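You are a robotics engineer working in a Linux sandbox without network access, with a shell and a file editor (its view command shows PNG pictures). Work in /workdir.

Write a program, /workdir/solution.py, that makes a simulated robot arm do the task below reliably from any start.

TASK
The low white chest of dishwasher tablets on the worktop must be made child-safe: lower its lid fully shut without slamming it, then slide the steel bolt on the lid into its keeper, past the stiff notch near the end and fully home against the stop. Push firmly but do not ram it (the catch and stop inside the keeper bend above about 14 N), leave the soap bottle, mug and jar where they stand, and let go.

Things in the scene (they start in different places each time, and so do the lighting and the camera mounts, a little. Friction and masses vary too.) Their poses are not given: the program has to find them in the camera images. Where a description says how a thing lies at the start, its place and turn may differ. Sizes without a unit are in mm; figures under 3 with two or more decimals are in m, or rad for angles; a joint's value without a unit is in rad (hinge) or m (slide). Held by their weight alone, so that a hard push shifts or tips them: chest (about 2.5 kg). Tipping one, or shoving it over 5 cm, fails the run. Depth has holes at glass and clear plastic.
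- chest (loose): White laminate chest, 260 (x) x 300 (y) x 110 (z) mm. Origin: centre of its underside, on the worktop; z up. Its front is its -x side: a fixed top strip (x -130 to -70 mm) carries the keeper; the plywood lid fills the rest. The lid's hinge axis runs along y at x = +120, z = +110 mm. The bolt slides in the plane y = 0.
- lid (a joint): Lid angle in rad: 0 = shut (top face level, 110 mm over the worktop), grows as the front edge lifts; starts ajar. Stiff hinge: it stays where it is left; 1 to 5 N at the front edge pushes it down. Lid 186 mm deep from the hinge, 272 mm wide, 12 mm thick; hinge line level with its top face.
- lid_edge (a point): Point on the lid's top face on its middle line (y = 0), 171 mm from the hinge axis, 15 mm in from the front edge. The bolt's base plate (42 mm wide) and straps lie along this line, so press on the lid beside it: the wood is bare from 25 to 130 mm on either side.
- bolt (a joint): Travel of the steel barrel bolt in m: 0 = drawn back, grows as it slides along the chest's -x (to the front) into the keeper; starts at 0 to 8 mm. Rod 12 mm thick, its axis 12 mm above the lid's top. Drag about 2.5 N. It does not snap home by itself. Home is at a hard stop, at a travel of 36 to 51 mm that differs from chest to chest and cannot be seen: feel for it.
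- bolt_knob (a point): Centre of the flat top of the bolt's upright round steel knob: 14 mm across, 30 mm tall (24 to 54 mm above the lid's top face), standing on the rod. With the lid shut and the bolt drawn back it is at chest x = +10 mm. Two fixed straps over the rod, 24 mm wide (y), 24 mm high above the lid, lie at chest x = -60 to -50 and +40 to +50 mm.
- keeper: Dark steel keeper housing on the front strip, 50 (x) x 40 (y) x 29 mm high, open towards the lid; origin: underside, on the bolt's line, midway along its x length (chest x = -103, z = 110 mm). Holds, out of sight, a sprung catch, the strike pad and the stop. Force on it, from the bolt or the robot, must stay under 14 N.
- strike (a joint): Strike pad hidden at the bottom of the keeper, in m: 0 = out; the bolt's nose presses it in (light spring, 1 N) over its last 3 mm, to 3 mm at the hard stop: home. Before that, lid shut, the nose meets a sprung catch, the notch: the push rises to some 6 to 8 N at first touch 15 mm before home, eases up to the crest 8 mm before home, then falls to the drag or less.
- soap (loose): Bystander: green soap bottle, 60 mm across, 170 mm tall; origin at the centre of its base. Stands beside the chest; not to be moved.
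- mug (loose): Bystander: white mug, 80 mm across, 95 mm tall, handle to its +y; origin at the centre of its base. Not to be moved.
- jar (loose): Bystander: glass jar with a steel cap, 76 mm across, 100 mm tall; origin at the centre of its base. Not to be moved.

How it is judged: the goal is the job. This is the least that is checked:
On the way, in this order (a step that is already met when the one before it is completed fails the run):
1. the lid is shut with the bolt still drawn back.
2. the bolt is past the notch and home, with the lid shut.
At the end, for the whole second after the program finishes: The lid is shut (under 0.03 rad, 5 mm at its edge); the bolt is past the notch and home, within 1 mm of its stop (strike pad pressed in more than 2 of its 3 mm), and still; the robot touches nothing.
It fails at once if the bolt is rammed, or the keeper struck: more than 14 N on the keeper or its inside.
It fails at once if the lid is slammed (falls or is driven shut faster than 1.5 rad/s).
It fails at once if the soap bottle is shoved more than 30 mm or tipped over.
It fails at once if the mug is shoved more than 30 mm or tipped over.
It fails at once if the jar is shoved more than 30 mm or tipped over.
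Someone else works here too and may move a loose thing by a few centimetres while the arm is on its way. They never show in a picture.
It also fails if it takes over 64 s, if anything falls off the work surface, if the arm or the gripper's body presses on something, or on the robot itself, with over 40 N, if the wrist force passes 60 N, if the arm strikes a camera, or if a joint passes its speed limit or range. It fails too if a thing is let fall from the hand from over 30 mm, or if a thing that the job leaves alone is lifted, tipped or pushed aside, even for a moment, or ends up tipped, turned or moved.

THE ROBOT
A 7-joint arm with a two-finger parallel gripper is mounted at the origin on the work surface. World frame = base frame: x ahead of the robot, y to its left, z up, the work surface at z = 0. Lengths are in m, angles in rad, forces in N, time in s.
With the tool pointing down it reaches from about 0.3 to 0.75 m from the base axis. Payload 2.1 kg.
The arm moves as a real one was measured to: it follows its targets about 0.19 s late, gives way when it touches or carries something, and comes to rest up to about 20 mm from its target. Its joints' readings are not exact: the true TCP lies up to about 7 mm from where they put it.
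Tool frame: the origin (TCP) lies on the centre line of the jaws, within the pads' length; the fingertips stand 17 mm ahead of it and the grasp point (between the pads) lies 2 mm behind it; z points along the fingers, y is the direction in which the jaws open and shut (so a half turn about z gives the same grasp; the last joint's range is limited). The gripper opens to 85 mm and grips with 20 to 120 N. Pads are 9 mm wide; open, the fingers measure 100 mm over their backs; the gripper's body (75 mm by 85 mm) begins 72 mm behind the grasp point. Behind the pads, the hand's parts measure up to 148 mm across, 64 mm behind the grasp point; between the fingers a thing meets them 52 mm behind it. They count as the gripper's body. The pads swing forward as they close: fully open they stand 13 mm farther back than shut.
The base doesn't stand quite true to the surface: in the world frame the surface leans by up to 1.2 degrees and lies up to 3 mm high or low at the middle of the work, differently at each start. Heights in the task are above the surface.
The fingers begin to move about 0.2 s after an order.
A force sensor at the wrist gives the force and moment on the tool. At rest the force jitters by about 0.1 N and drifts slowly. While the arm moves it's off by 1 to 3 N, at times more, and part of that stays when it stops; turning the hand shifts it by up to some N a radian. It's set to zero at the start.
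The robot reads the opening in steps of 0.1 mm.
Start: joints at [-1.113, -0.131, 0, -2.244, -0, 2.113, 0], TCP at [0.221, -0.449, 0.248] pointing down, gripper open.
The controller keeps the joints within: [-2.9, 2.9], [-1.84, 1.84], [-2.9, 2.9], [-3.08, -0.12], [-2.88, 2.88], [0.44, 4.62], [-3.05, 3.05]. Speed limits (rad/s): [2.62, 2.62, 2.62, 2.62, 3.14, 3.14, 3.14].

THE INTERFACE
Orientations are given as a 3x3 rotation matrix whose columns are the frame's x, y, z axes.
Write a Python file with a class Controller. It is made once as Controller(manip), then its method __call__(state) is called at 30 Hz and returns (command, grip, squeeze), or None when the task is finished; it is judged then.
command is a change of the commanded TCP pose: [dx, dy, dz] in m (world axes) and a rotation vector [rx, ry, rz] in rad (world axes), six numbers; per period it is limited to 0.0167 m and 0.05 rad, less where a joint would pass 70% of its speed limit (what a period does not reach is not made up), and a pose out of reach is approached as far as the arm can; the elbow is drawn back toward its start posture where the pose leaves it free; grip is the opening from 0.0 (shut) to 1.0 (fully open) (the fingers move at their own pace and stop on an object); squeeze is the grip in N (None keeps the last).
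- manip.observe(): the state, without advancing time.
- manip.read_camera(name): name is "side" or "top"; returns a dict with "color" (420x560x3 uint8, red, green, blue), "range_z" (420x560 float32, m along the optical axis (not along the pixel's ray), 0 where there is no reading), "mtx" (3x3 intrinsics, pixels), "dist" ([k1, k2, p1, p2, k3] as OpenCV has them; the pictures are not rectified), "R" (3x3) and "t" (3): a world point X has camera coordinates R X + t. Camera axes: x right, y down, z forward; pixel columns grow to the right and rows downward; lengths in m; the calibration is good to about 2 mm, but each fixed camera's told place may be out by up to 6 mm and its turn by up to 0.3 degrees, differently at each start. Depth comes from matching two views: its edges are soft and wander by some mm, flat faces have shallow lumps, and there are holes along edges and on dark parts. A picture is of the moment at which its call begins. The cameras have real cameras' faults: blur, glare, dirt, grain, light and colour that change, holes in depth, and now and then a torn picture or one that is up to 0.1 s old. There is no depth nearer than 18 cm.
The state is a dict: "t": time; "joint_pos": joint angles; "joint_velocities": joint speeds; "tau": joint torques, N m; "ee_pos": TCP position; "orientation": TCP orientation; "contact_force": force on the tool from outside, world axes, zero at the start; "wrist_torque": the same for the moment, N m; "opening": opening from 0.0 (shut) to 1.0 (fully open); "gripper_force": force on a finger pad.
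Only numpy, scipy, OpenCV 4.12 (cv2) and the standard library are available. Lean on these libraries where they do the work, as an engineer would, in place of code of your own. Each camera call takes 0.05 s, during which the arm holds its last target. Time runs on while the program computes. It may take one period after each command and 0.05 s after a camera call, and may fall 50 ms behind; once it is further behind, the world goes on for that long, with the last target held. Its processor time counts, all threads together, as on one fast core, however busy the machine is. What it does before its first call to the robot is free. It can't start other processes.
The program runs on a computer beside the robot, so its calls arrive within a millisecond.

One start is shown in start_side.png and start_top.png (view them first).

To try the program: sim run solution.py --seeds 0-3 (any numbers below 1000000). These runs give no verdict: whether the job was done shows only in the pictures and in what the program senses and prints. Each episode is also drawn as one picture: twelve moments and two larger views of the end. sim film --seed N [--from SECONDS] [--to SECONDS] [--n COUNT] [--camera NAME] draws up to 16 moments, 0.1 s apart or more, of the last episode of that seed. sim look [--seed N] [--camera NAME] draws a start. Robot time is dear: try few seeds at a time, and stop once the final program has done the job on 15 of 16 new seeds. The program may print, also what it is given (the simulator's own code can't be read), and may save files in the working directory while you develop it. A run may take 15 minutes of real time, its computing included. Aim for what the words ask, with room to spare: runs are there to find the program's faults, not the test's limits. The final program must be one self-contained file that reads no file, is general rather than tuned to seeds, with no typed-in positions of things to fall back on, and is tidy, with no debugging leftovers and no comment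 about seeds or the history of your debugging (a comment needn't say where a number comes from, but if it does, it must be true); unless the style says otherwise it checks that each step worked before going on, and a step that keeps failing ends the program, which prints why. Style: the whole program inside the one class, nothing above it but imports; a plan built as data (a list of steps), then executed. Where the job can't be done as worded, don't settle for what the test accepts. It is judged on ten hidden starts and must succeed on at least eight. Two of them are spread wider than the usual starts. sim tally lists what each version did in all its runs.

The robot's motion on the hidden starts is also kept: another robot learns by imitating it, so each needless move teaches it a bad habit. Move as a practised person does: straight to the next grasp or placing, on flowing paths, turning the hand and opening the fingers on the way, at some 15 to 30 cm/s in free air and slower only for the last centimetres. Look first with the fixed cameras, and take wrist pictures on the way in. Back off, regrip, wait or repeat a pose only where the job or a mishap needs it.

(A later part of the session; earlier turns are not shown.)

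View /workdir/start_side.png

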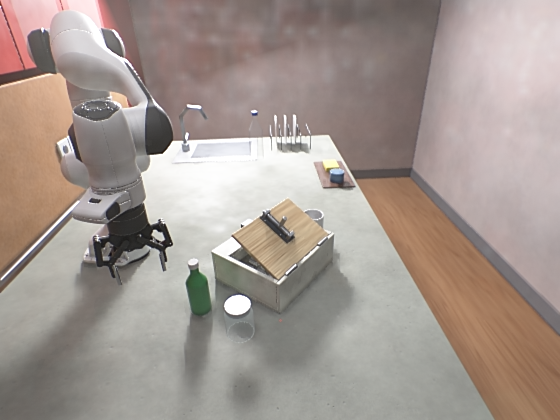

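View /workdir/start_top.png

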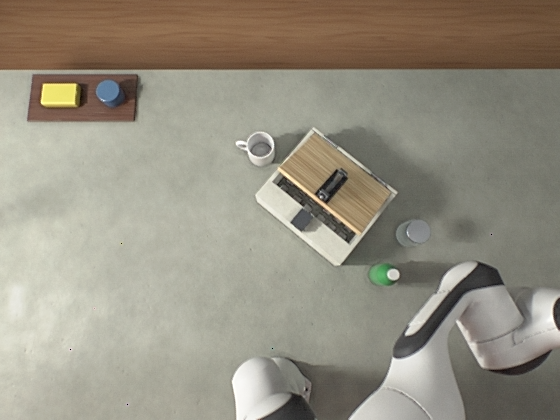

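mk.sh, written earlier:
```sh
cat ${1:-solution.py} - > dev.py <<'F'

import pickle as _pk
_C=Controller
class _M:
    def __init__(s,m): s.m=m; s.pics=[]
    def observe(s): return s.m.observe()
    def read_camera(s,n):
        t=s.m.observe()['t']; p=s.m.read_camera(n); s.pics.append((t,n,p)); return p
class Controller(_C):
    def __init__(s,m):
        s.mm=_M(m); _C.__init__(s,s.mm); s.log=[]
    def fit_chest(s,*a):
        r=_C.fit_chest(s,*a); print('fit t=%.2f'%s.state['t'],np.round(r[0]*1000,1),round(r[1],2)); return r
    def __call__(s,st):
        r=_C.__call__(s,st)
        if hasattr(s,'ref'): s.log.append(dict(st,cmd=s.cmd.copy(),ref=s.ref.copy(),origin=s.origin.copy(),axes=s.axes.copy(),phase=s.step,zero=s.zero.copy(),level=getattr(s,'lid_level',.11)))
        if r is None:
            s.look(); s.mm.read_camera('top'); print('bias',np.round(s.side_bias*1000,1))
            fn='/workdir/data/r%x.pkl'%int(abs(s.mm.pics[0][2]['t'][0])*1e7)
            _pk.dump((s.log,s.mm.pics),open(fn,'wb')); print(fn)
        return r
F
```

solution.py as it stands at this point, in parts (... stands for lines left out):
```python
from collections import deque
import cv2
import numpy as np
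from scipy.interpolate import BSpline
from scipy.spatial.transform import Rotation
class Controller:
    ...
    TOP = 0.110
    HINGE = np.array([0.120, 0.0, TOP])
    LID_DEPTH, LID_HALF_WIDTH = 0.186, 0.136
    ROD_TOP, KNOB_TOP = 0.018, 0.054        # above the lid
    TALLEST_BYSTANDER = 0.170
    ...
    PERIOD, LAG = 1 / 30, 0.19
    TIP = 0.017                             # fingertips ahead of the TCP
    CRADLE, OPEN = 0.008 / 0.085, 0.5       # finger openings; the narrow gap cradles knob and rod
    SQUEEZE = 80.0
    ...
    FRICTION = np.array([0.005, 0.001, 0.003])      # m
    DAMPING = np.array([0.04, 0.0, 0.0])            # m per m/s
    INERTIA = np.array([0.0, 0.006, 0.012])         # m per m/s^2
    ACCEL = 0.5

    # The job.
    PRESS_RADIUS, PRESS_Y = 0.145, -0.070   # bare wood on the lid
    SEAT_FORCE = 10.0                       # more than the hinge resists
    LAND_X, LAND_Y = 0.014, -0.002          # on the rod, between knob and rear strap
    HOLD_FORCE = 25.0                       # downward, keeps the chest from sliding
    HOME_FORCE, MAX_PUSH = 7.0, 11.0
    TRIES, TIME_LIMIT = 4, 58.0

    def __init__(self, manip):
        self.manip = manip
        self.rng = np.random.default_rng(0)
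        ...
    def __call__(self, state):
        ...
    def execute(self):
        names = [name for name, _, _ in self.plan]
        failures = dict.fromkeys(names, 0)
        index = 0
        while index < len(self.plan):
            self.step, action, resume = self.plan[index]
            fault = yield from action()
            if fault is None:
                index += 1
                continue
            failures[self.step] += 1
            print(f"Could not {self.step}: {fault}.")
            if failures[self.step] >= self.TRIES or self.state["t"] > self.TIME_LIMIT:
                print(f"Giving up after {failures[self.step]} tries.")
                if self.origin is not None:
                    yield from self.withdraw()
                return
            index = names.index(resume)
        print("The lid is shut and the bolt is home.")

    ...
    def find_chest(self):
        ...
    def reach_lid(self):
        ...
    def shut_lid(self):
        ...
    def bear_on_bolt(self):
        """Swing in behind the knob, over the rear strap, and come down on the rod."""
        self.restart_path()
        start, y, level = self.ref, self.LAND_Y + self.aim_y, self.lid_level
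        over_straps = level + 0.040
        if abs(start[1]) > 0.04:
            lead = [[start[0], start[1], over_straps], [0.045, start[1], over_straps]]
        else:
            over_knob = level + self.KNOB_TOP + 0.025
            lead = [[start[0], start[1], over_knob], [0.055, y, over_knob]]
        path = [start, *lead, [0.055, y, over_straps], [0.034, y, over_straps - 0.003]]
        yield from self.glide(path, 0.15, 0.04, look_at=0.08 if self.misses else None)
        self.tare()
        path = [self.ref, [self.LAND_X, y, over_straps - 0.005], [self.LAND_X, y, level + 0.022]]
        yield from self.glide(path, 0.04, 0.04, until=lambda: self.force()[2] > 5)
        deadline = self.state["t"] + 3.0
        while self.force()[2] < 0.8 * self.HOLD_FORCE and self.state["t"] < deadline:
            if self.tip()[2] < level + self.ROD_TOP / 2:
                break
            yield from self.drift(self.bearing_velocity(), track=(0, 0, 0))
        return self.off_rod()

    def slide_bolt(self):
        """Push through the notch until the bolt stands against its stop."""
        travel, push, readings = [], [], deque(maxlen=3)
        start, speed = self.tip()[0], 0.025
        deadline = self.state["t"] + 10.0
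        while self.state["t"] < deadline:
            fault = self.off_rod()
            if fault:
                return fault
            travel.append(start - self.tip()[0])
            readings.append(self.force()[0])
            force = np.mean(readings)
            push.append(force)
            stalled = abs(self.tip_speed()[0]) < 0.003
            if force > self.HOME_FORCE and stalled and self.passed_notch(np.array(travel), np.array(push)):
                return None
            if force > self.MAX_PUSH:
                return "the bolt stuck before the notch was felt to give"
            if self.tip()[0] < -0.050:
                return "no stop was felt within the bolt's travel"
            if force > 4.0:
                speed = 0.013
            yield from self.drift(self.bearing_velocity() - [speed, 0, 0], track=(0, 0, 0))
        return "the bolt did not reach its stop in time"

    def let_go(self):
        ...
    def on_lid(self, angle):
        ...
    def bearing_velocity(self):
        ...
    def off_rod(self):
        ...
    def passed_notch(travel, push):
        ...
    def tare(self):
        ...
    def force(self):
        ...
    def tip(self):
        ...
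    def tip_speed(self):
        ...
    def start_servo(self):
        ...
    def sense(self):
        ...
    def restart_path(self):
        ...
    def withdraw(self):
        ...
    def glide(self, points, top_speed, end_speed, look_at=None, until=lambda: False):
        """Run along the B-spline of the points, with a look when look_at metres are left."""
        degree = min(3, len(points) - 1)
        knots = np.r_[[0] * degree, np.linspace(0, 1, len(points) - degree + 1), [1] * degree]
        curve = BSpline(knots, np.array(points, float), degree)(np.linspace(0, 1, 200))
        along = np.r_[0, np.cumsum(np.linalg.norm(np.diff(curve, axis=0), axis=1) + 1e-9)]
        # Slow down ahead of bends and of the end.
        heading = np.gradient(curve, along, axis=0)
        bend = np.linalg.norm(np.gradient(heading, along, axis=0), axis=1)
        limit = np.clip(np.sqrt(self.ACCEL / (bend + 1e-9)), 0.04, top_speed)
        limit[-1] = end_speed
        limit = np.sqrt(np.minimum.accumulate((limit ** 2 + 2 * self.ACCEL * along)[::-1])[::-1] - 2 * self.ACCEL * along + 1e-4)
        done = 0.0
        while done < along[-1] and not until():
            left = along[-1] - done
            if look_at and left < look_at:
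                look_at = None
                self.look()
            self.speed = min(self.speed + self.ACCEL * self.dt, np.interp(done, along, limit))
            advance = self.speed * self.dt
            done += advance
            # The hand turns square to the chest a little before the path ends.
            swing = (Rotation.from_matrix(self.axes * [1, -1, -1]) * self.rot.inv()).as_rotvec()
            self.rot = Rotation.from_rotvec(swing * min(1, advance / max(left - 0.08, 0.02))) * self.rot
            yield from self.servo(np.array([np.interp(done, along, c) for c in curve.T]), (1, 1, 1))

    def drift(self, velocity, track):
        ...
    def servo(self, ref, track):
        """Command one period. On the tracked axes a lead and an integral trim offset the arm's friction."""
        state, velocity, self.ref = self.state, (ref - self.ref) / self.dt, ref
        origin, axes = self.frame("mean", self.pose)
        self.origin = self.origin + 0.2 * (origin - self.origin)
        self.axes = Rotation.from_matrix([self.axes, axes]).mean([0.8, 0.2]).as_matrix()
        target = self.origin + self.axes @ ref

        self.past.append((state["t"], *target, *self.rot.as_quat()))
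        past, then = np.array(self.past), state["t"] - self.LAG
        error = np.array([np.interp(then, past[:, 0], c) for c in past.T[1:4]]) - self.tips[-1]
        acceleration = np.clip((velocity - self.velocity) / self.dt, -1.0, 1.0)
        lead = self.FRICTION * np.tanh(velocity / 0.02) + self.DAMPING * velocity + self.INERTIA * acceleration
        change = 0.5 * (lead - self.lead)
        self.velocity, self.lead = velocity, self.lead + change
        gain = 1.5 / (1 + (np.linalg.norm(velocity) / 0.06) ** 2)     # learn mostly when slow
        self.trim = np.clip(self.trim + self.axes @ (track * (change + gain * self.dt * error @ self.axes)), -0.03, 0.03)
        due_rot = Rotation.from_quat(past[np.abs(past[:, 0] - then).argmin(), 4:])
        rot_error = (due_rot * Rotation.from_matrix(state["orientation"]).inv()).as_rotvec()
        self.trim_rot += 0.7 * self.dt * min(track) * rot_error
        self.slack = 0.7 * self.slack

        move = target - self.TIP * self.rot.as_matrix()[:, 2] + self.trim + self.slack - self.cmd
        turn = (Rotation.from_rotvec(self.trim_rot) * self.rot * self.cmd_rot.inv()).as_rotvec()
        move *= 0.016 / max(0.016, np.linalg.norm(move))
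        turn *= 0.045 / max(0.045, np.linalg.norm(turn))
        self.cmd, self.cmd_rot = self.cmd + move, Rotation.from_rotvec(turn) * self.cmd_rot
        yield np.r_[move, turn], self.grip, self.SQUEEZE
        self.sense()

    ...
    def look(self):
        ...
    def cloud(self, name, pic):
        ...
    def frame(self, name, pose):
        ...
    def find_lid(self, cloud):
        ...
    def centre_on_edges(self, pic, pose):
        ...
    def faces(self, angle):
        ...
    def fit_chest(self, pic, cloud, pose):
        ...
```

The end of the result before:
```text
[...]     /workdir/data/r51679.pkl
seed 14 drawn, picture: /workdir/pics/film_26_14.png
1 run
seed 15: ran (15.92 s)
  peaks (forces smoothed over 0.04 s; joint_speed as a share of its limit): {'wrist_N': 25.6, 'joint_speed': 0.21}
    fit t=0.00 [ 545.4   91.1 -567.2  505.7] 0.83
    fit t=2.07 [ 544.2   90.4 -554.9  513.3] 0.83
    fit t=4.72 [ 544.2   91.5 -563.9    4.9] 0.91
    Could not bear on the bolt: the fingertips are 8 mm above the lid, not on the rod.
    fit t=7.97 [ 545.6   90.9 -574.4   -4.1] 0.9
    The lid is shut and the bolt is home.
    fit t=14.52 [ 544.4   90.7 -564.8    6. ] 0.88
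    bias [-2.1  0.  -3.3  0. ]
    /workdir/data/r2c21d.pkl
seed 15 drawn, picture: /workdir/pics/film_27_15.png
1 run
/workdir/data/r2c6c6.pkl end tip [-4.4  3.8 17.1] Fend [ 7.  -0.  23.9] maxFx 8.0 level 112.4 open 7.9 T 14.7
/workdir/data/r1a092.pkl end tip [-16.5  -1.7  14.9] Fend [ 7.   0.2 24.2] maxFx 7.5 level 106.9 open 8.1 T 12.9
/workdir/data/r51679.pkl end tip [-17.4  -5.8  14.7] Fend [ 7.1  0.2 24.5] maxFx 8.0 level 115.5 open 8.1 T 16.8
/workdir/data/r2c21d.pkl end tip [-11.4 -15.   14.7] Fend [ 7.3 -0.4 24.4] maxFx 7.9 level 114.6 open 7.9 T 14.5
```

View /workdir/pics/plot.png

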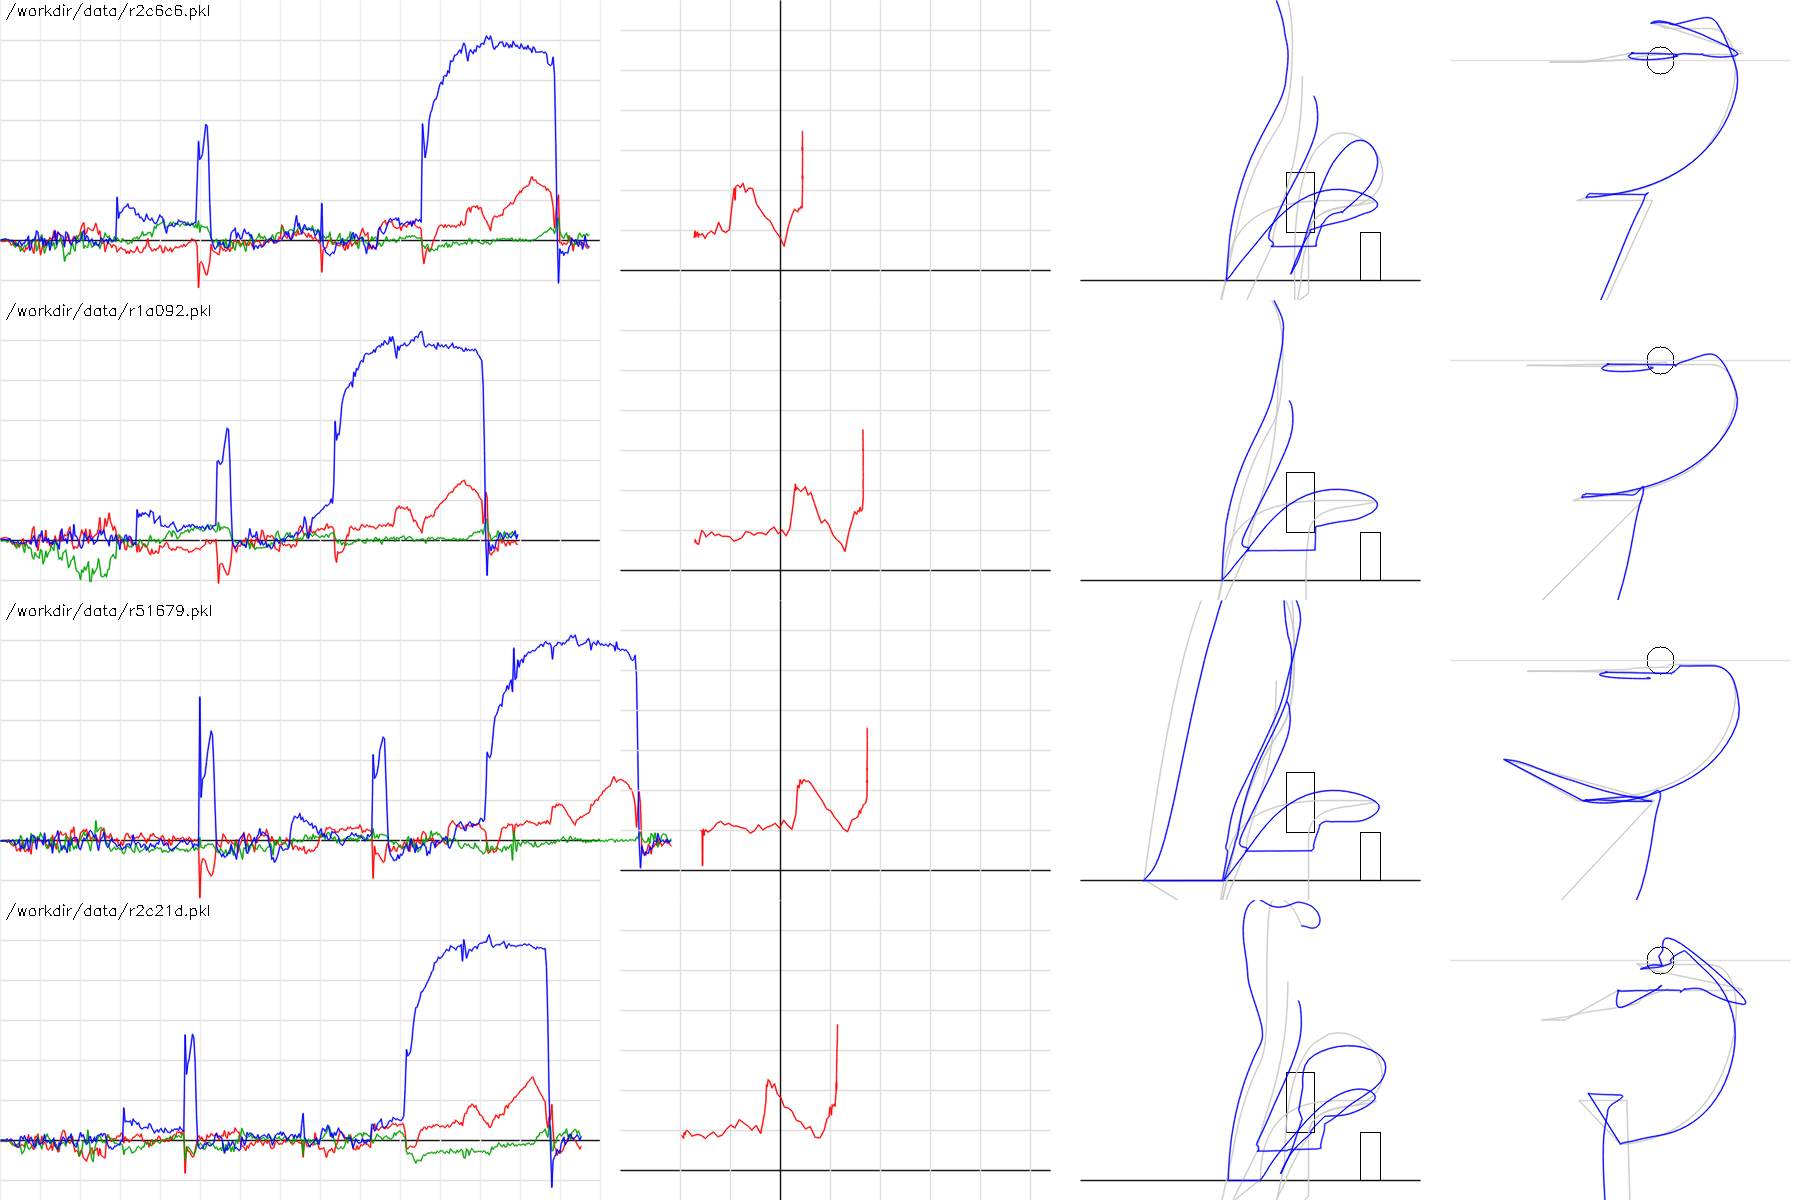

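```bash
cd /workdir; python3 - <<'E'
s=open('solution.py').read()
def rep(a,b):
    global s
    assert s.count(a)==1,a
    s=s.replace(a,b)
rep('''and come down on the rod."""
''','''and come down on the rod."""
        if self.misses:
            before = self.pose[:2].copy()
            if self.look() and np.linalg.norm(self.pose[:2] - before) > 0.015:
                self.aim_y = 0.0
''')
rep(", look_at=0.08 if self.misses else None","")
rep('''    LAND_X, LAND_Y = 0.014, -0.002          # on the rod, between knob and rear strap
''','''    LAND_X = 0.017                          # on the rod, between knob and rear strap
    LAND_Y = -0.002                         # the hand meets the rod, on average, a little to this side
''')
rep('''np.array(push)):
                return None
''','''np.array(push)):
                print(f"Felt the notch give, then the stop: {1000 * travel[-1]:.0f} mm pushed, {force:.1f} N at the end.")
                return None
''')
rep('''            self.step, action, resume = self.plan[index]''','''            name, action, resume = self.plan[index]''')
s=s.replace("failures[self.step]","failures[name]").replace("{self.step}","{name}")
rep("names = [name for name, _, _ in self.plan]","names = [step[0] for step in self.plan]")
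rep('''        limit = np.sqrt(np.minimum.accumulate((limit ** 2 + 2 * self.ACCEL * along)[::-1])[::-1] - 2 * self.ACCEL * along + 1e-4)
''','''        run_up = 2 * self.ACCEL * along
        limit = np.sqrt(np.minimum.accumulate((limit ** 2 + run_up)[::-1])[::-1] - run_up + 0.01 ** 2)
''')
rep('''        origin, axes = self.frame("mean", self.pose)
        self.origin = self.origin''','''        origin, axes = self.frame("mean", self.pose)     # the path eases over if the chest has moved
        self.origin = self.origin''')
open('solution.py','w').write(s)
E
sed -n 1,300p solution.py; sim run solution.py --seeds 100-107
```

```text
from collections import deque

import cv2
import numpy as np
from scipy.interpolate import BSpline
from scipy.spatial.transform import Rotation


class Controller:
    """Shuts the chest's lid and slides its bolt home with nearly closed fingers.

    The chest can slide on the worktop under less force than the notch takes, so the
    fingertips bear down on the bolt's rod, behind the knob, while they push it along.
    Paths are those of the fingertips, in the chest's frame. A step is a generator of
    commands; it returns None if it worked, or else the reason why not.
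    """

    # The chest (m).
    TOP = 0.110
    HINGE = np.array([0.120, 0.0, TOP])
    LID_DEPTH, LID_HALF_WIDTH = 0.186, 0.136
    ROD_TOP, KNOB_TOP = 0.018, 0.054        # above the lid
    TALLEST_BYSTANDER = 0.170

    # The robot.
    PERIOD, LAG = 1 / 30, 0.19
    TIP = 0.017                             # fingertips ahead of the TCP
    CRADLE, OPEN = 0.008 / 0.085, 0.5       # finger openings; the narrow gap cradles knob and rod
    SQUEEZE = 80.0
    # The command leads the path by what the arm would trail it, along x, y and z.
    FRICTION = np.array([0.005, 0.001, 0.003])      # m
    DAMPING = np.array([0.04, 0.0, 0.0])            # m per m/s
    INERTIA = np.array([0.0, 0.006, 0.012])         # m per m/s^2
    ACCEL = 0.5

    # The job.
    PRESS_RADIUS, PRESS_Y = 0.145, -0.070   # bare wood on the lid
    SEAT_FORCE = 10.0                       # more than the hinge resists
    LAND_X = 0.017                          # on the rod, between knob and rear strap
    LAND_Y = -0.002                         # the hand meets the rod, on average, a little to this side
    HOLD_FORCE = 25.0                       # downward, keeps the chest from sliding
    HOME_FORCE, MAX_PUSH = 7.0, 11.0
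    TRIES, TIME_LIMIT = 4, 58.0

    def __init__(self, manip):
        self.manip = manip
        self.rng = np.random.default_rng(0)
        self.rays, self.table = {}, {}
        self.grip, self.aim_y, self.misses = self.CRADLE, 0.0, 0
        self.origin = None
        # Name, action, and the step to resume from if it fails.
        self.plan = [
            ("find the chest", self.find_chest, "find the chest"),
            ("reach over the lid", self.reach_lid, "reach over the lid"),
            ("shut the lid", self.shut_lid, "reach over the lid"),
            ("bear on the bolt", self.bear_on_bolt, "bear on the bolt"),
            ("slide the bolt home", self.slide_bolt, "bear on the bolt"),
            ("let go", self.let_go, "let go"),
        ]
        self.commands = self.execute()

    def __call__(self, state):
        self.state = state
        return next(self.commands, None)

    def execute(self):
        names = [step[0] for step in self.plan]
        failures = dict.fromkeys(names, 0)
        index = 0
        while index < len(self.plan):
            name, action, resume = self.plan[index]
            fault = yield from action()
            if fault is None:
                index += 1
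                continue
            failures[name] += 1
            print(f"Could not {name}: {fault}.")
            if failures[name] >= self.TRIES or self.state["t"] > self.TIME_LIMIT:
                print(f"Giving up after {failures[name]} tries.")
                if self.origin is not None:
                    yield from self.withdraw()
                return
            index = names.index(resume)
        print("The lid is shut and the bolt is home.")

    # ---------------------------------------------------------------- steps

    def find_chest(self):
        """Locate the chest in each fixed camera and average the two."""
        self.table.clear()
        top_pic, side_pic = self.manip.read_camera("top"), self.manip.read_camera("side")
        top_cloud, side_cloud = self.cloud("top", top_pic), self.cloud("side", side_pic)
        top, fault = self.find_lid(top_cloud), "no sloping lid in the top picture"
        if top is not None:
            side, share = self.fit_chest(side_pic, side_cloud, top)
            top[2:] = (top[2:] + side[2:]) / 2
            top = self.centre_on_edges(top_pic, top)
            if share > 0.4 and np.linalg.norm(top[:2] - side[:2]) < 0.025 and abs(top[2] - side[2]) < 0.05:
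                self.table["mean"] = (self.table["top"] + self.table["side"]) / 2
                self.pose, self.first_share = (top + side) / 2, share
                self.side_bias = np.r_[(side - self.pose)[:3], 0.0]
                self.origin, self.axes = self.frame("mean", self.pose)
                self.start_servo()
                return None
            fault = "the two cameras disagree"
        yield np.zeros(6), self.state["opening"], None
        return fault

    def reach_lid(self):
        """Arc over the bystanders and the lid's edge, looking again for the chest on the way in."""
        self.restart_path()
        start, angle = self.ref, self.pose[3]
        goal = self.on_lid(angle) + [0, 0, 0.030]
        cruise = max(self.TOP + self.LID_DEPTH * np.sin(angle), self.TALLEST_BYSTANDER) + 0.055
        via = [np.r_[(start + share * (goal - start))[:2], cruise] for share in (0.3, 0.8, 1.0)]
        yield from self.glide([start, *via, goal], 0.28, 0.07, look_at=0.11)
        if np.linalg.norm(self.tip() - goal) > 0.07:
            return "the hand did not get there"

    def shut_lid(self):
        """Follow the lid's arc down, then press until it is seated."""
        self.tare()
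        arc = [self.on_lid(a) for a in np.linspace(self.pose[3], min(0.13, self.pose[3] / 2), 6)]
        yield from self.glide([self.ref, *arc], 0.07, 0.03, until=lambda: self.force()[2] > 15)
        while self.force()[2] < self.SEAT_FORCE or self.tip_speed()[2] < -0.003:
            if self.ref[2] < self.TOP - 0.05 or self.force()[2] > 25:
                break
            yield from self.drift([-0.008, 0, -0.035], track=(1, 1, 0))
        self.lid_level = self.tip()[2]
        seen = self.look()
        if self.force()[2] < self.SEAT_FORCE / 2:
            return "the fingers met nothing"
        if abs(self.lid_level - self.TOP) > 0.018 or (seen and self.pose[3] > 0.06):
            return "the lid is still ajar"

    def bear_on_bolt(self):
        """Swing in behind the knob, over the rear strap, and come down on the rod."""
        if self.misses:
            before = self.pose[:2].copy()
            if self.look() and np.linalg.norm(self.pose[:2] - before) > 0.015:
                self.aim_y = 0.0
        self.restart_path()
        start, y, level = self.ref, self.LAND_Y + self.aim_y, self.lid_level
        over_straps = level + 0.040
        if abs(start[1]) > 0.04:
            lead = [[start[0], start[1], over_straps], [0.045, start[1], over_straps]]
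        else:
            over_knob = level + self.KNOB_TOP + 0.025
            lead = [[start[0], start[1], over_knob], [0.055, y, over_knob]]
        path = [start, *lead, [0.055, y, over_straps], [0.034, y, over_straps - 0.003]]
        yield from self.glide(path, 0.15, 0.04)
        self.tare()
        path = [self.ref, [self.LAND_X, y, over_straps - 0.005], [self.LAND_X, y, level + 0.022]]
        yield from self.glide(path, 0.04, 0.04, until=lambda: self.force()[2] > 5)
        deadline = self.state["t"] + 3.0
        while self.force()[2] < 0.8 * self.HOLD_FORCE and self.state["t"] < deadline:
            if self.tip()[2] < level + self.ROD_TOP / 2:
                break
            yield from self.drift(self.bearing_velocity(), track=(0, 0, 0))
        return self.off_rod()

    def slide_bolt(self):
        """Push through the notch until the bolt stands against its stop."""
        travel, push, readings = [], [], deque(maxlen=3)
        start, speed = self.tip()[0], 0.025
        deadline = self.state["t"] + 10.0
        while self.state["t"] < deadline:
            fault = self.off_rod()
            if fault:
                return fault
            travel.append(start - self.tip()[0])
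            readings.append(self.force()[0])
            force = np.mean(readings)
            push.append(force)
            stalled = abs(self.tip_speed()[0]) < 0.003
            if force > self.HOME_FORCE and stalled and self.passed_notch(np.array(travel), np.array(push)):
                print(f"Felt the notch give, then the stop: {1000 * travel[-1]:.0f} mm pushed, {force:.1f} N at the end.")
                return None
            if force > self.MAX_PUSH:
                return "the bolt stuck before the notch was felt to give"
            if self.tip()[0] < -0.050:
                return "no stop was felt within the bolt's travel"
            if force > 4.0:
                speed = 0.013
            yield from self.drift(self.bearing_velocity() - [speed, 0, 0], track=(0, 0, 0))
        return "the bolt did not reach its stop in time"

    def let_go(self):
        """Ease the push, then open and lift, so as neither to drag the bolt back nor raise the lid."""
        deadline = self.state["t"] + 0.5
        while self.force()[0] > 5.5 and self.state["t"] < deadline:
            yield from self.drift([0.035, 0, 0], track=(0, 0, 0))
        self.grip = self.OPEN
        yield from self.withdraw()
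        if self.tip()[2] < self.lid_level + self.KNOB_TOP + 0.01:
            return "the fingers are not clear of the knob"

    # ---------------------------------------------------------------- touch

    def on_lid(self, angle):
        radius = self.PRESS_RADIUS
        return self.HINGE + [-radius * np.cos(angle), self.PRESS_Y, radius * np.sin(angle)]

    def bearing_velocity(self):
        """Velocity that builds up the downward force, leans on the bolt and yields to sideways force."""
        push, sideways, down = self.force()
        lean = np.clip(0.015 * (push - 1.2), -0.045, 0)
        rise = np.clip(0.004 * (down - self.HOLD_FORCE), -0.045, 0.045)
        # Under a downward load the arm also gives outward from its base; draw it in to match.
        outward = np.r_[self.tips[-1][:2], 0] @ self.axes / np.linalg.norm(self.tips[-1][:2])
        return np.array([lean, 0.002 * sideways, rise]) + 0.4 * rise * outward * (down > 8.0)

    def off_rod(self):
        """Say why the fingertips are not on the rod, if they are not, and choose a new aim."""
        height = self.tip()[2] - self.lid_level
        if abs(height - self.ROD_TOP + 0.002) < 0.006:
            return None
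        self.misses += 1
        if height < self.ROD_TOP:
            self.aim_y = -self.aim_y if self.aim_y else -0.013 * np.sign(self.force()[1])
        return f"the fingertips are {1000 * height:.0f} mm above the lid, not on the rod"

    @staticmethod
    def passed_notch(travel, push):
        """True if the push peaked 15 mm or so back and then dipped, as it does just before home."""
        back = travel[-1] - travel
        notch, beyond = (back > 0.008) & (back < 0.019), (back > 0.001) & (back <= 0.008)
        return notch.any() and beyond.any() and push[notch].max() - push[beyond].min() > 1.3

    def tare(self):
        self.zero = np.median(self.forces, axis=0)

    def force(self):
        return (self.state["contact_force"] - self.zero) @ self.axes

    def tip(self):
        return (self.tips[-1] - self.origin) @ self.axes

    def tip_speed(self):
        return (self.tips[-1] - self.tips[0]) @ self.axes / (self.PERIOD * (self.tips.maxlen - 1))

    # ---------------------------------------------------------------- motion

    def start_servo(self):
        self.state = self.manip.observe()
        self.forces, self.tips = deque(maxlen=12), deque(maxlen=5)
        self.clock = self.state["t"] - self.PERIOD
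        self.sense()
        self.tare()
        self.cmd = self.state["ee_pos"].copy()
        self.cmd_rot = self.rot = Rotation.from_matrix(self.state["orientation"])
        self.trim_rot = np.zeros(3)

    def sense(self):
        state = self.state
        self.dt, self.clock = min(state["t"] - self.clock, 0.1), state["t"]
        self.forces.append(state["contact_force"])
        self.tips.append(state["ee_pos"] + self.TIP * state["orientation"][:, 2])

    def restart_path(self):
        """Begin a path where the fingertips are; any load left in the arm fades away."""
        self.origin, self.axes = self.frame("mean", self.pose)
        self.ref, self.speed = self.tip(), 0.0
        self.slack = self.cmd - self.state["ee_pos"]
        self.trim, self.lead, self.velocity = np.zeros((3, 3))
        self.past = deque(maxlen=15)

    def withdraw(self):
        self.restart_path()
        rise = np.array([[0, 0, 0], [0, 0, 0.015], [0.015, 0, 0.035], [0.015, 0, 0.085]])
        yield from self.glide(self.ref + rise, 0.18, 0.0)
        for _ in range(round(self.LAG / self.PERIOD)):
            yield from self.drift([0, 0, 0], track=(1, 1, 1))

    def glide(self, points, top_speed, end_speed, look_at=None, until=lambda: False):
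        """Run along the B-spline of the points, with a look when look_at metres are left."""
        degree = min(3, len(points) - 1)
        knots = np.r_[[0] * degree, np.linspace(0, 1, len(points) - degree + 1), [1] * degree]
        curve = BSpline(knots, np.array(points, float), degree)(np.linspace(0, 1, 200))
        along = np.r_[0, np.cumsum(np.linalg.norm(np.diff(curve, axis=0), axis=1) + 1e-9)]
        # Slow down ahead of bends and of the end.
        heading = np.gradient(curve, along, axis=0)
        bend = np.linalg.norm(np.gradient(heading, along, axis=0), axis=1)
        limit = np.clip(np.sqrt(self.ACCEL / (bend + 1e-9)), 0.04, top_speed)
        limit[-1] = end_speed
        run_up = 2 * self.ACCEL * along
        limit = np.sqrt(np.minimum.accumulate((limit ** 2 + run_up)[::-1])[::-1] - run_up + 0.01 ** 2)
        done = 0.0
        while done < along[-1] and not until():
            left = along[-1] - done
            if look_at and left < look_at:
                look_at = None
                self.look()
            self.speed = min(self.speed + self.ACCEL * self.dt, np.interp(done, along, limit))
            advance = self.speed * self.dt
            done += advance
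            # The hand turns square to the chest a little before the path ends.
            swing = (Rotation.from_matrix(self.axes * [1, -1, -1]) * self.rot.inv()).as_rotvec()
            self.rot = Rotation.from_rotvec(swing * min(1, advance / max(left - 0.08, 0.02))) * self.rot
            yield from self.servo(np.array([np.interp(done, along, c) for c in curve.T]), (1, 1, 1))
seed 100: ran (13.2 s)
  peaks (forces smoothed over 0.04 s; joint_speed as a share of its limit): {'wrist_N': 25.93, 'joint_speed': 0.23}
  printed:
    Felt the notch give, then the stop: 34 mm pushed, 7.3 N at the end.
    The lid is shut and the bolt is home.
seed 101: ran (12.9 s)
  peaks (forces smoothed over 0.04 s; joint_speed as a share of its limit): {'wrist_N': 25.49, 'joint_speed': 0.22}
  printed:
    Felt the notch give, then the stop: 34 mm pushed, 7.1 N at the end.
    The lid is shut and the bolt is home.
seed 102: ran (13.7 s)
  peaks (forces smoothed over 0.04 s; joint_speed as a share of its limit): {'wrist_N': 26.32, 'joint_speed': 0.21}
  printed:
    Felt the notch give, then the stop: 43 mm pushed, 7.1 N at the end.
    The lid is shut and the bolt is home.
seed 103: ran (13.23 s)
  peaks (forces smoothed over 0.04 s; joint_speed as a share of its limit): {'wrist_N': 25.86, 'joint_speed': 0.22}
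  printed:
    Felt the notch give, then the stop: 26 mm pushed, 7.1 N at the end.
    The lid is shut and the bolt is home.
seed 104: ran (12.8 s)
  peaks (forces smoothed over 0.04 s; joint_speed as a share of its limit): {'wrist_N': 25.08, 'joint_speed': 0.21}
  printed:
    Felt the notch give, then the stop: 34 mm pushed, 7.1 N at the end.
    The lid is shut and the bolt is home.
seed 105: ran (13.8 s)
  peaks (forces smoothed over 0.04 s; joint_speed as a share of its limit): {'wrist_N': 26.07, 'joint_speed': 0.21}
  printed:
    Felt the notch give, then the stop: 43 mm pushed, 7.0 N at the end.
    The lid is shut and the bolt is home.
seed 106: ran (13.13 s)
  peaks (forces smoothed over 0.04 s; joint_speed as a share of its limit): {'wrist_N': 25.72, 'joint_speed': 0.21}
  printed:
    Felt the notch give, then the stop: 41 mm pushed, 7.0 N at the end.
    The lid is shut and the bolt is home.
seed 107: ran (13.37 s)
  peaks (forces smoothed over 0.04 s; joint_speed as a share of its limit): {'wrist_N': 25.89, 'joint_speed': 0.2}
  printed:
    Felt the notch give, then the stop: 45 mm pushed, 7.0 N at the end.
    The lid is shut and the bolt is home.
seed 100 drawn, picture: /workdir/pics/film_35_100.png
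seed 101 drawn, picture: /workdir/pics/film_35_101.png
seed 102 drawn, picture: /workdir/pics/film_35_102.png
seed 103 drawn, picture: /workdir/pics/film_35_103.png
seed 104 drawn, picture: /workdir/pics/film_35_104.png
seed 105 drawn, picture: /workdir/pics/film_35_105.png
seed 106 drawn, picture: /workdir/pics/film_35_106.png
seed 107 drawn, picture: /workdir/pics/film_35_107.png
8 run
```

```bash
cd /workdir; sim run solution.py --seeds 108-115 | grep -v -e printed -e drawn; python3 - <<'E'
import cv2,glob,numpy as np
for nm,rng in(('a',range(100,108)),('b',range(108,116))):
    T=[]
    for s in rng:
        im=cv2.imread(sorted(glob.glob(f'/workdir/pics/film_*_{s}.png'))[-1])
        a=cv2.resize(im[75:185,95:235],(420,330),interpolation=cv2.INTER_CUBIC); b=cv2.resize(im[675+150:675+370,790:1070],(420,330),interpolation=cv2.INTER_CUBIC)
        T.append(cv2.putText(np.hstack([a,b]),str(s),(5,20),0,.7,(0,255,255),2))
    cv2.imwrite(f'/workdir/pics/end_{nm}.png',np.vstack([np.hstack(T[i:i+2]) for i in range(0,8,2)]))
E
```

View /workdir/pics/end_a.png

View /workdir/pics/end_b.png

View /workdir/pics/film_35_103.png

```text
seed 108: ran (13.0 s)
  peaks (forces smoothed over 0.04 s; joint_speed as a share of its limit): {'wrist_N': 25.66, 'joint_speed': 0.21}
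    Felt the notch give, then the stop: 30 mm pushed, 7.0 N at the end.
    The lid is shut and the bolt is home.
seed 109: ran (12.97 s)
  peaks (forces smoothed over 0.04 s; joint_speed as a share of its limit): {'wrist_N': 25.92, 'joint_speed': 0.19}
    Felt the notch give, then the stop: 41 mm pushed, 7.1 N at the end.
    The lid is shut and the bolt is home.
seed 110: ran (13.57 s)
  peaks (forces smoothed over 0.04 s; joint_speed as a share of its limit): {'wrist_N': 25.33, 'joint_speed': 0.22}
    Felt the notch give, then the stop: 35 mm pushed, 7.0 N at the end.
    The lid is shut and the bolt is home.
seed 111: ran (12.7 s)
  peaks (forces smoothed over 0.04 s; joint_speed as a share of its limit): {'wrist_N': 26.18, 'joint_speed': 0.19}
    Felt the notch give, then the stop: 31 mm pushed, 7.1 N at the end.
    The lid is shut and the bolt is home.
seed 112: ran (13.2 s)
  peaks (forces smoothed over 0.04 s; joint_speed as a share of its limit): {'wrist_N': 26.66, 'joint_speed': 0.21}
    Felt the notch give, then the stop: 31 mm pushed, 7.1 N at the end.
    The lid is shut and the bolt is home.
seed 113: ran (14.0 s)
  peaks (forces smoothed over 0.04 s; joint_speed as a share of its limit): {'wrist_N': 26.22, 'joint_speed': 0.19}
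    Felt the notch give, then the stop: 48 mm pushed, 7.2 N at the end.
    The lid is shut and the bolt is home.
seed 114: ran (13.83 s)
  peaks (forces smoothed over 0.04 s; joint_speed as a share of its limit): {'wrist_N': 26.14, 'joint_speed': 0.21}
    Felt the notch give, then the stop: 40 mm pushed, 7.1 N at the end.
    The lid is shut and the bolt is home.
seed 115: ran (13.83 s)
  peaks (forces smoothed over 0.04 s; joint_speed as a share of its limit): {'wrist_N': 25.92, 'joint_speed': 0.21}
    Felt the notch give, then the stop: 38 mm pushed, 7.1 N at the end.
    The lid is shut and the bolt is home.
8 run
```

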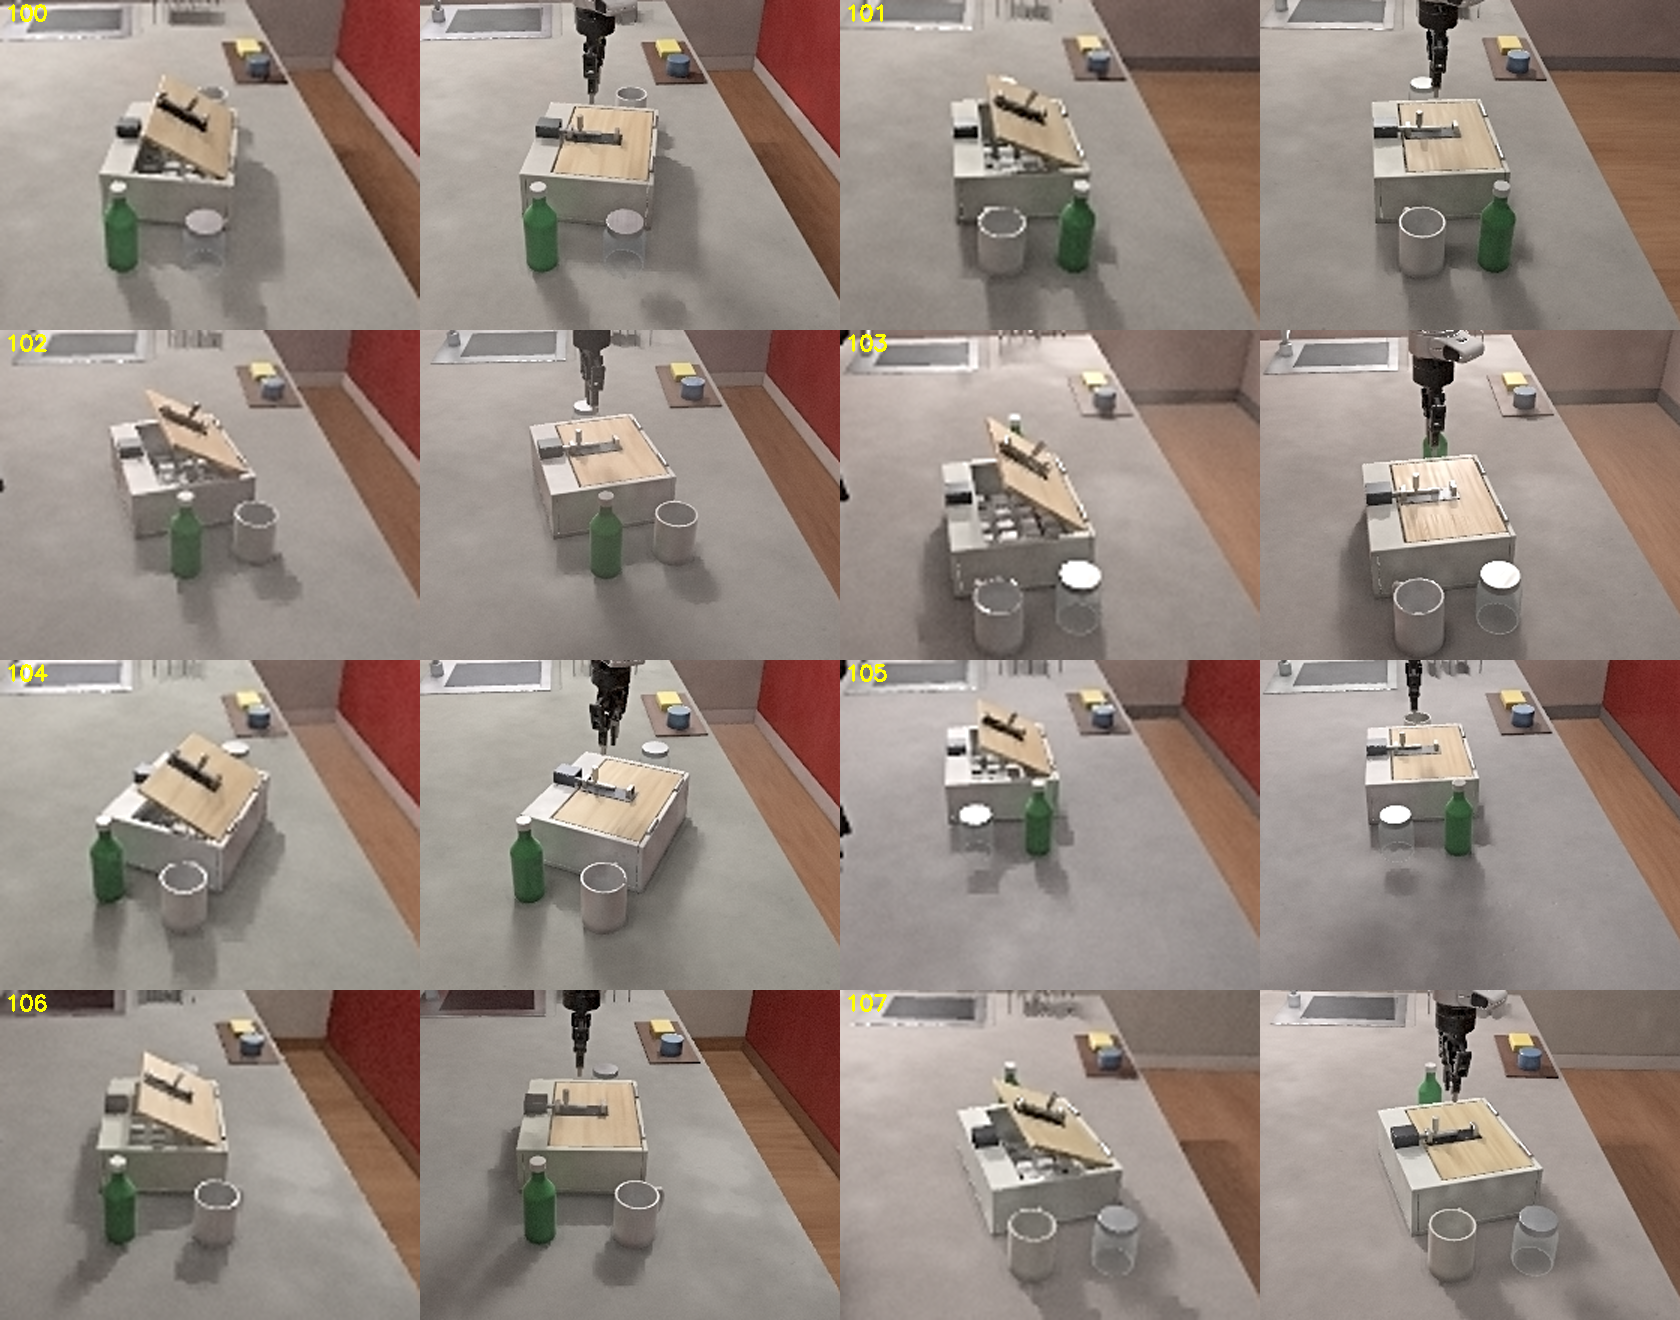

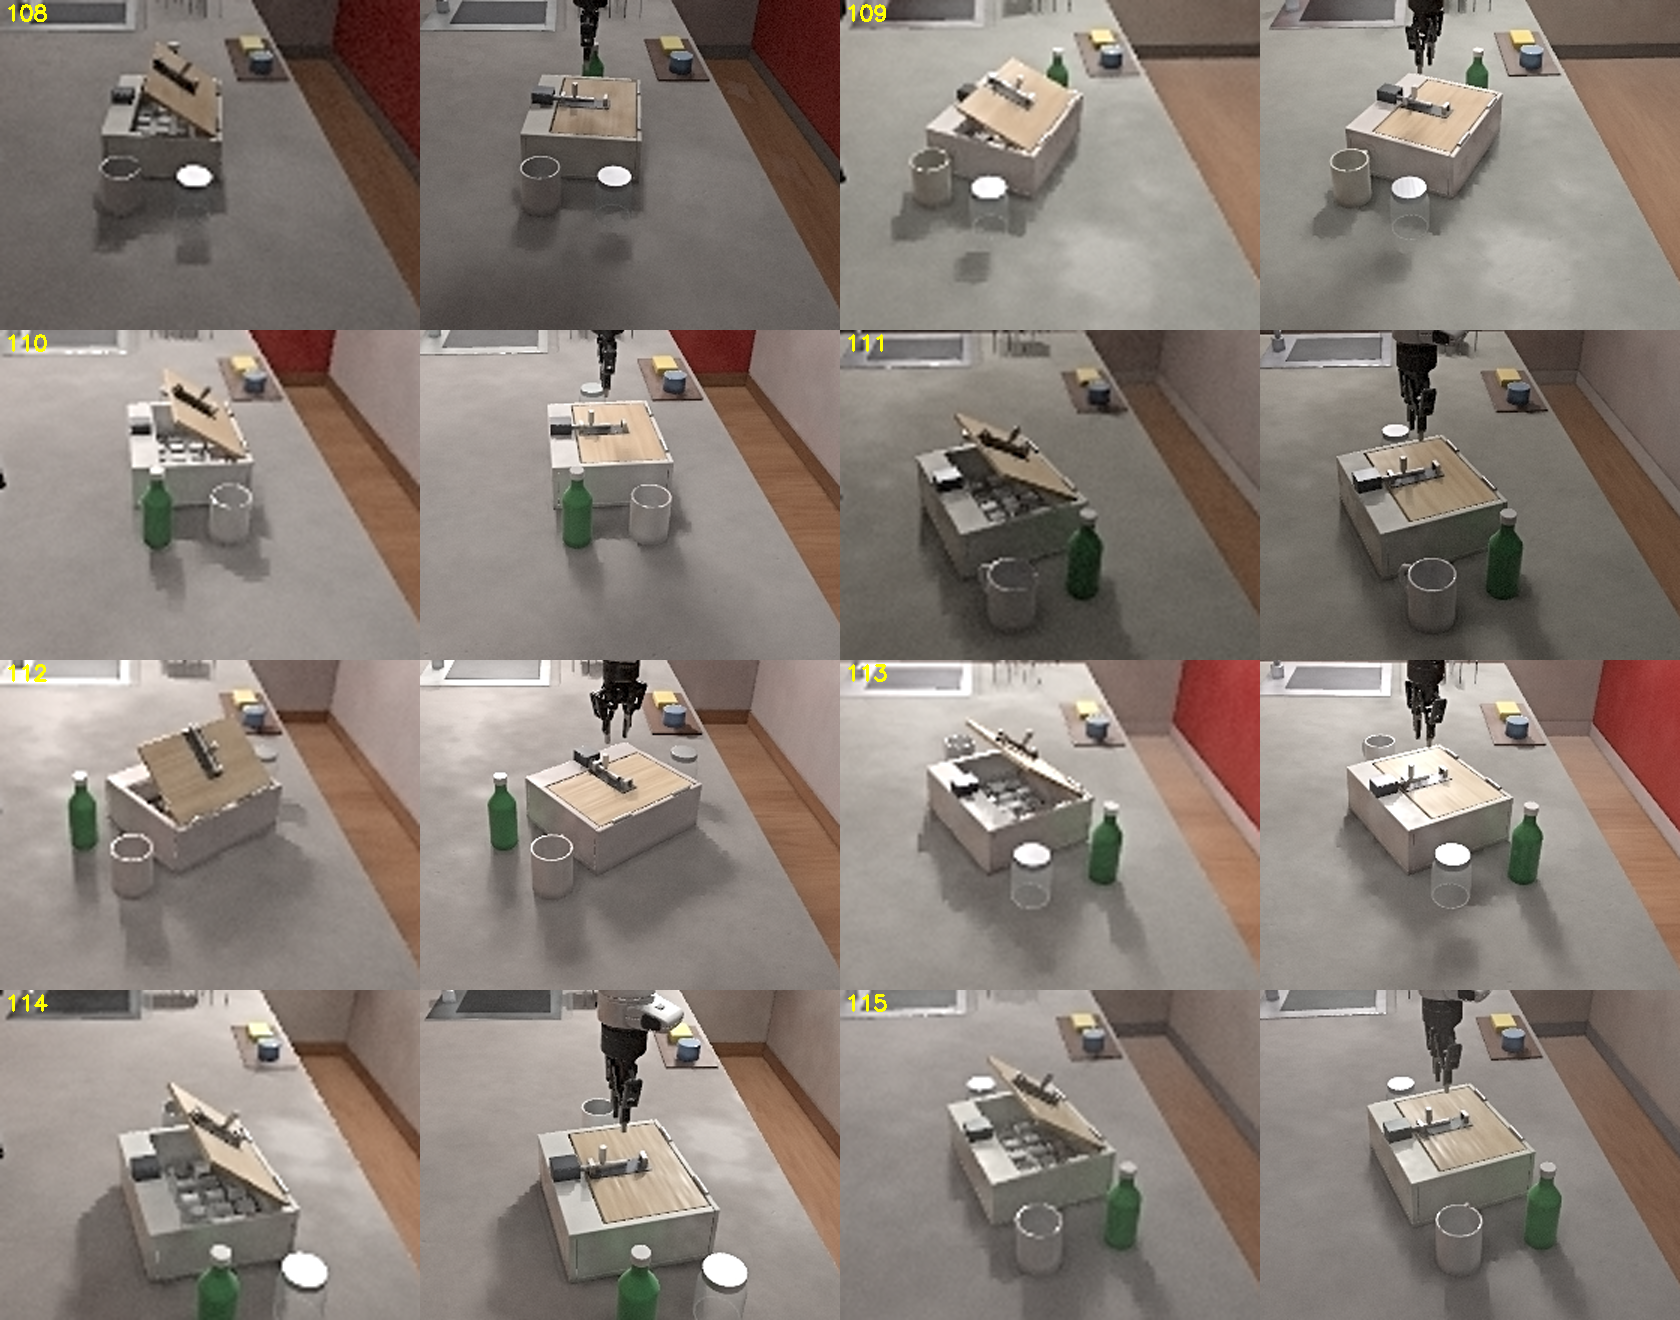

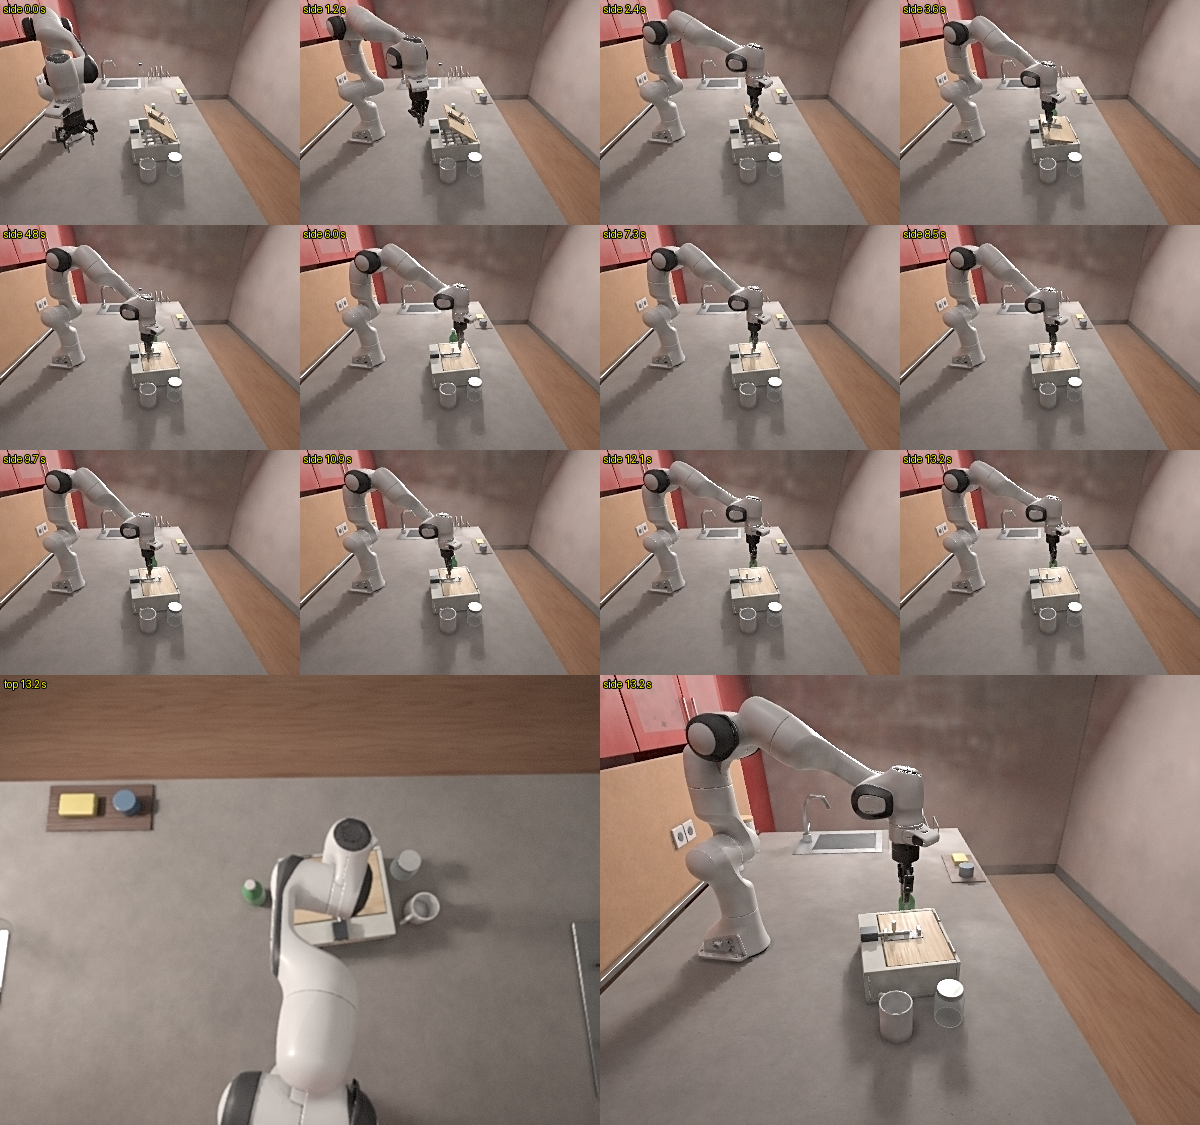

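```bash
cd /workdir; mkdir -p scratch; for f in *.py mk.sh out.txt data; do [ $f = solution.py ] || mv $f scratch/; done; rm -rf __pycache__; ls; sim tally; grep -niE 'seed|debug|open\(|pickle' solution.py
```

```text
pics
scratch
solution.py
start_side.png
start_top.png
version 1, cap.py: 8 runs, on seeds 0-7; peak wrist force 0 N, highest fall 0 mm, largest shift of a thing to be left alone 0 mm
version 2, dev.py: 1 runs, on seeds 0; peak wrist force 15 N, highest fall 0 mm, largest shift of a thing to be left alone 0 mm
version 3, dev.py: 1 runs, on seeds 0; peak wrist force 25 N, highest fall 0 mm, largest shift of a thing to be left alone 0 mm
version 4, dev.py: 4 runs, on seeds 1-4; peak wrist force 26 N, highest fall 0 mm, largest shift of a thing to be left alone 0 mm
version 5, dev.py: 6 runs, on seeds 5-10; peak wrist force 26 N, highest fall 0 mm, largest shift of a thing to be left alone 0 mm
version 6, probe.py: 3 runs, on seeds 9-11; peak wrist force 26 N, highest fall 0 mm, largest shift of a thing to be left alone 0 mm
version 7, m1.py: 1 runs, on seeds 12; peak wrist force 26 N, highest fall 0 mm, largest shift of a thing to be left alone 0 mm
version 8, m2.py: 1 runs, on seeds 13; peak wrist force 25 N, highest fall 0 mm, largest shift of a thing to be left alone 0 mm
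version 9, m3.py: 1 runs, on seeds 14; peak wrist force 26 N, highest fall 0 mm, largest shift of a thing to be left alone 0 mm
version 10, m4.py: 1 runs, on seeds 15; peak wrist force 26 N, highest fall 0 mm, largest shift of a thing to be left alone 0 mm
version 11, solution.py as it stands: 16 runs, on seeds 100-115; peak wrist force 27 N, highest fall 0 mm, largest shift of a thing to be left alone 0 mm
```

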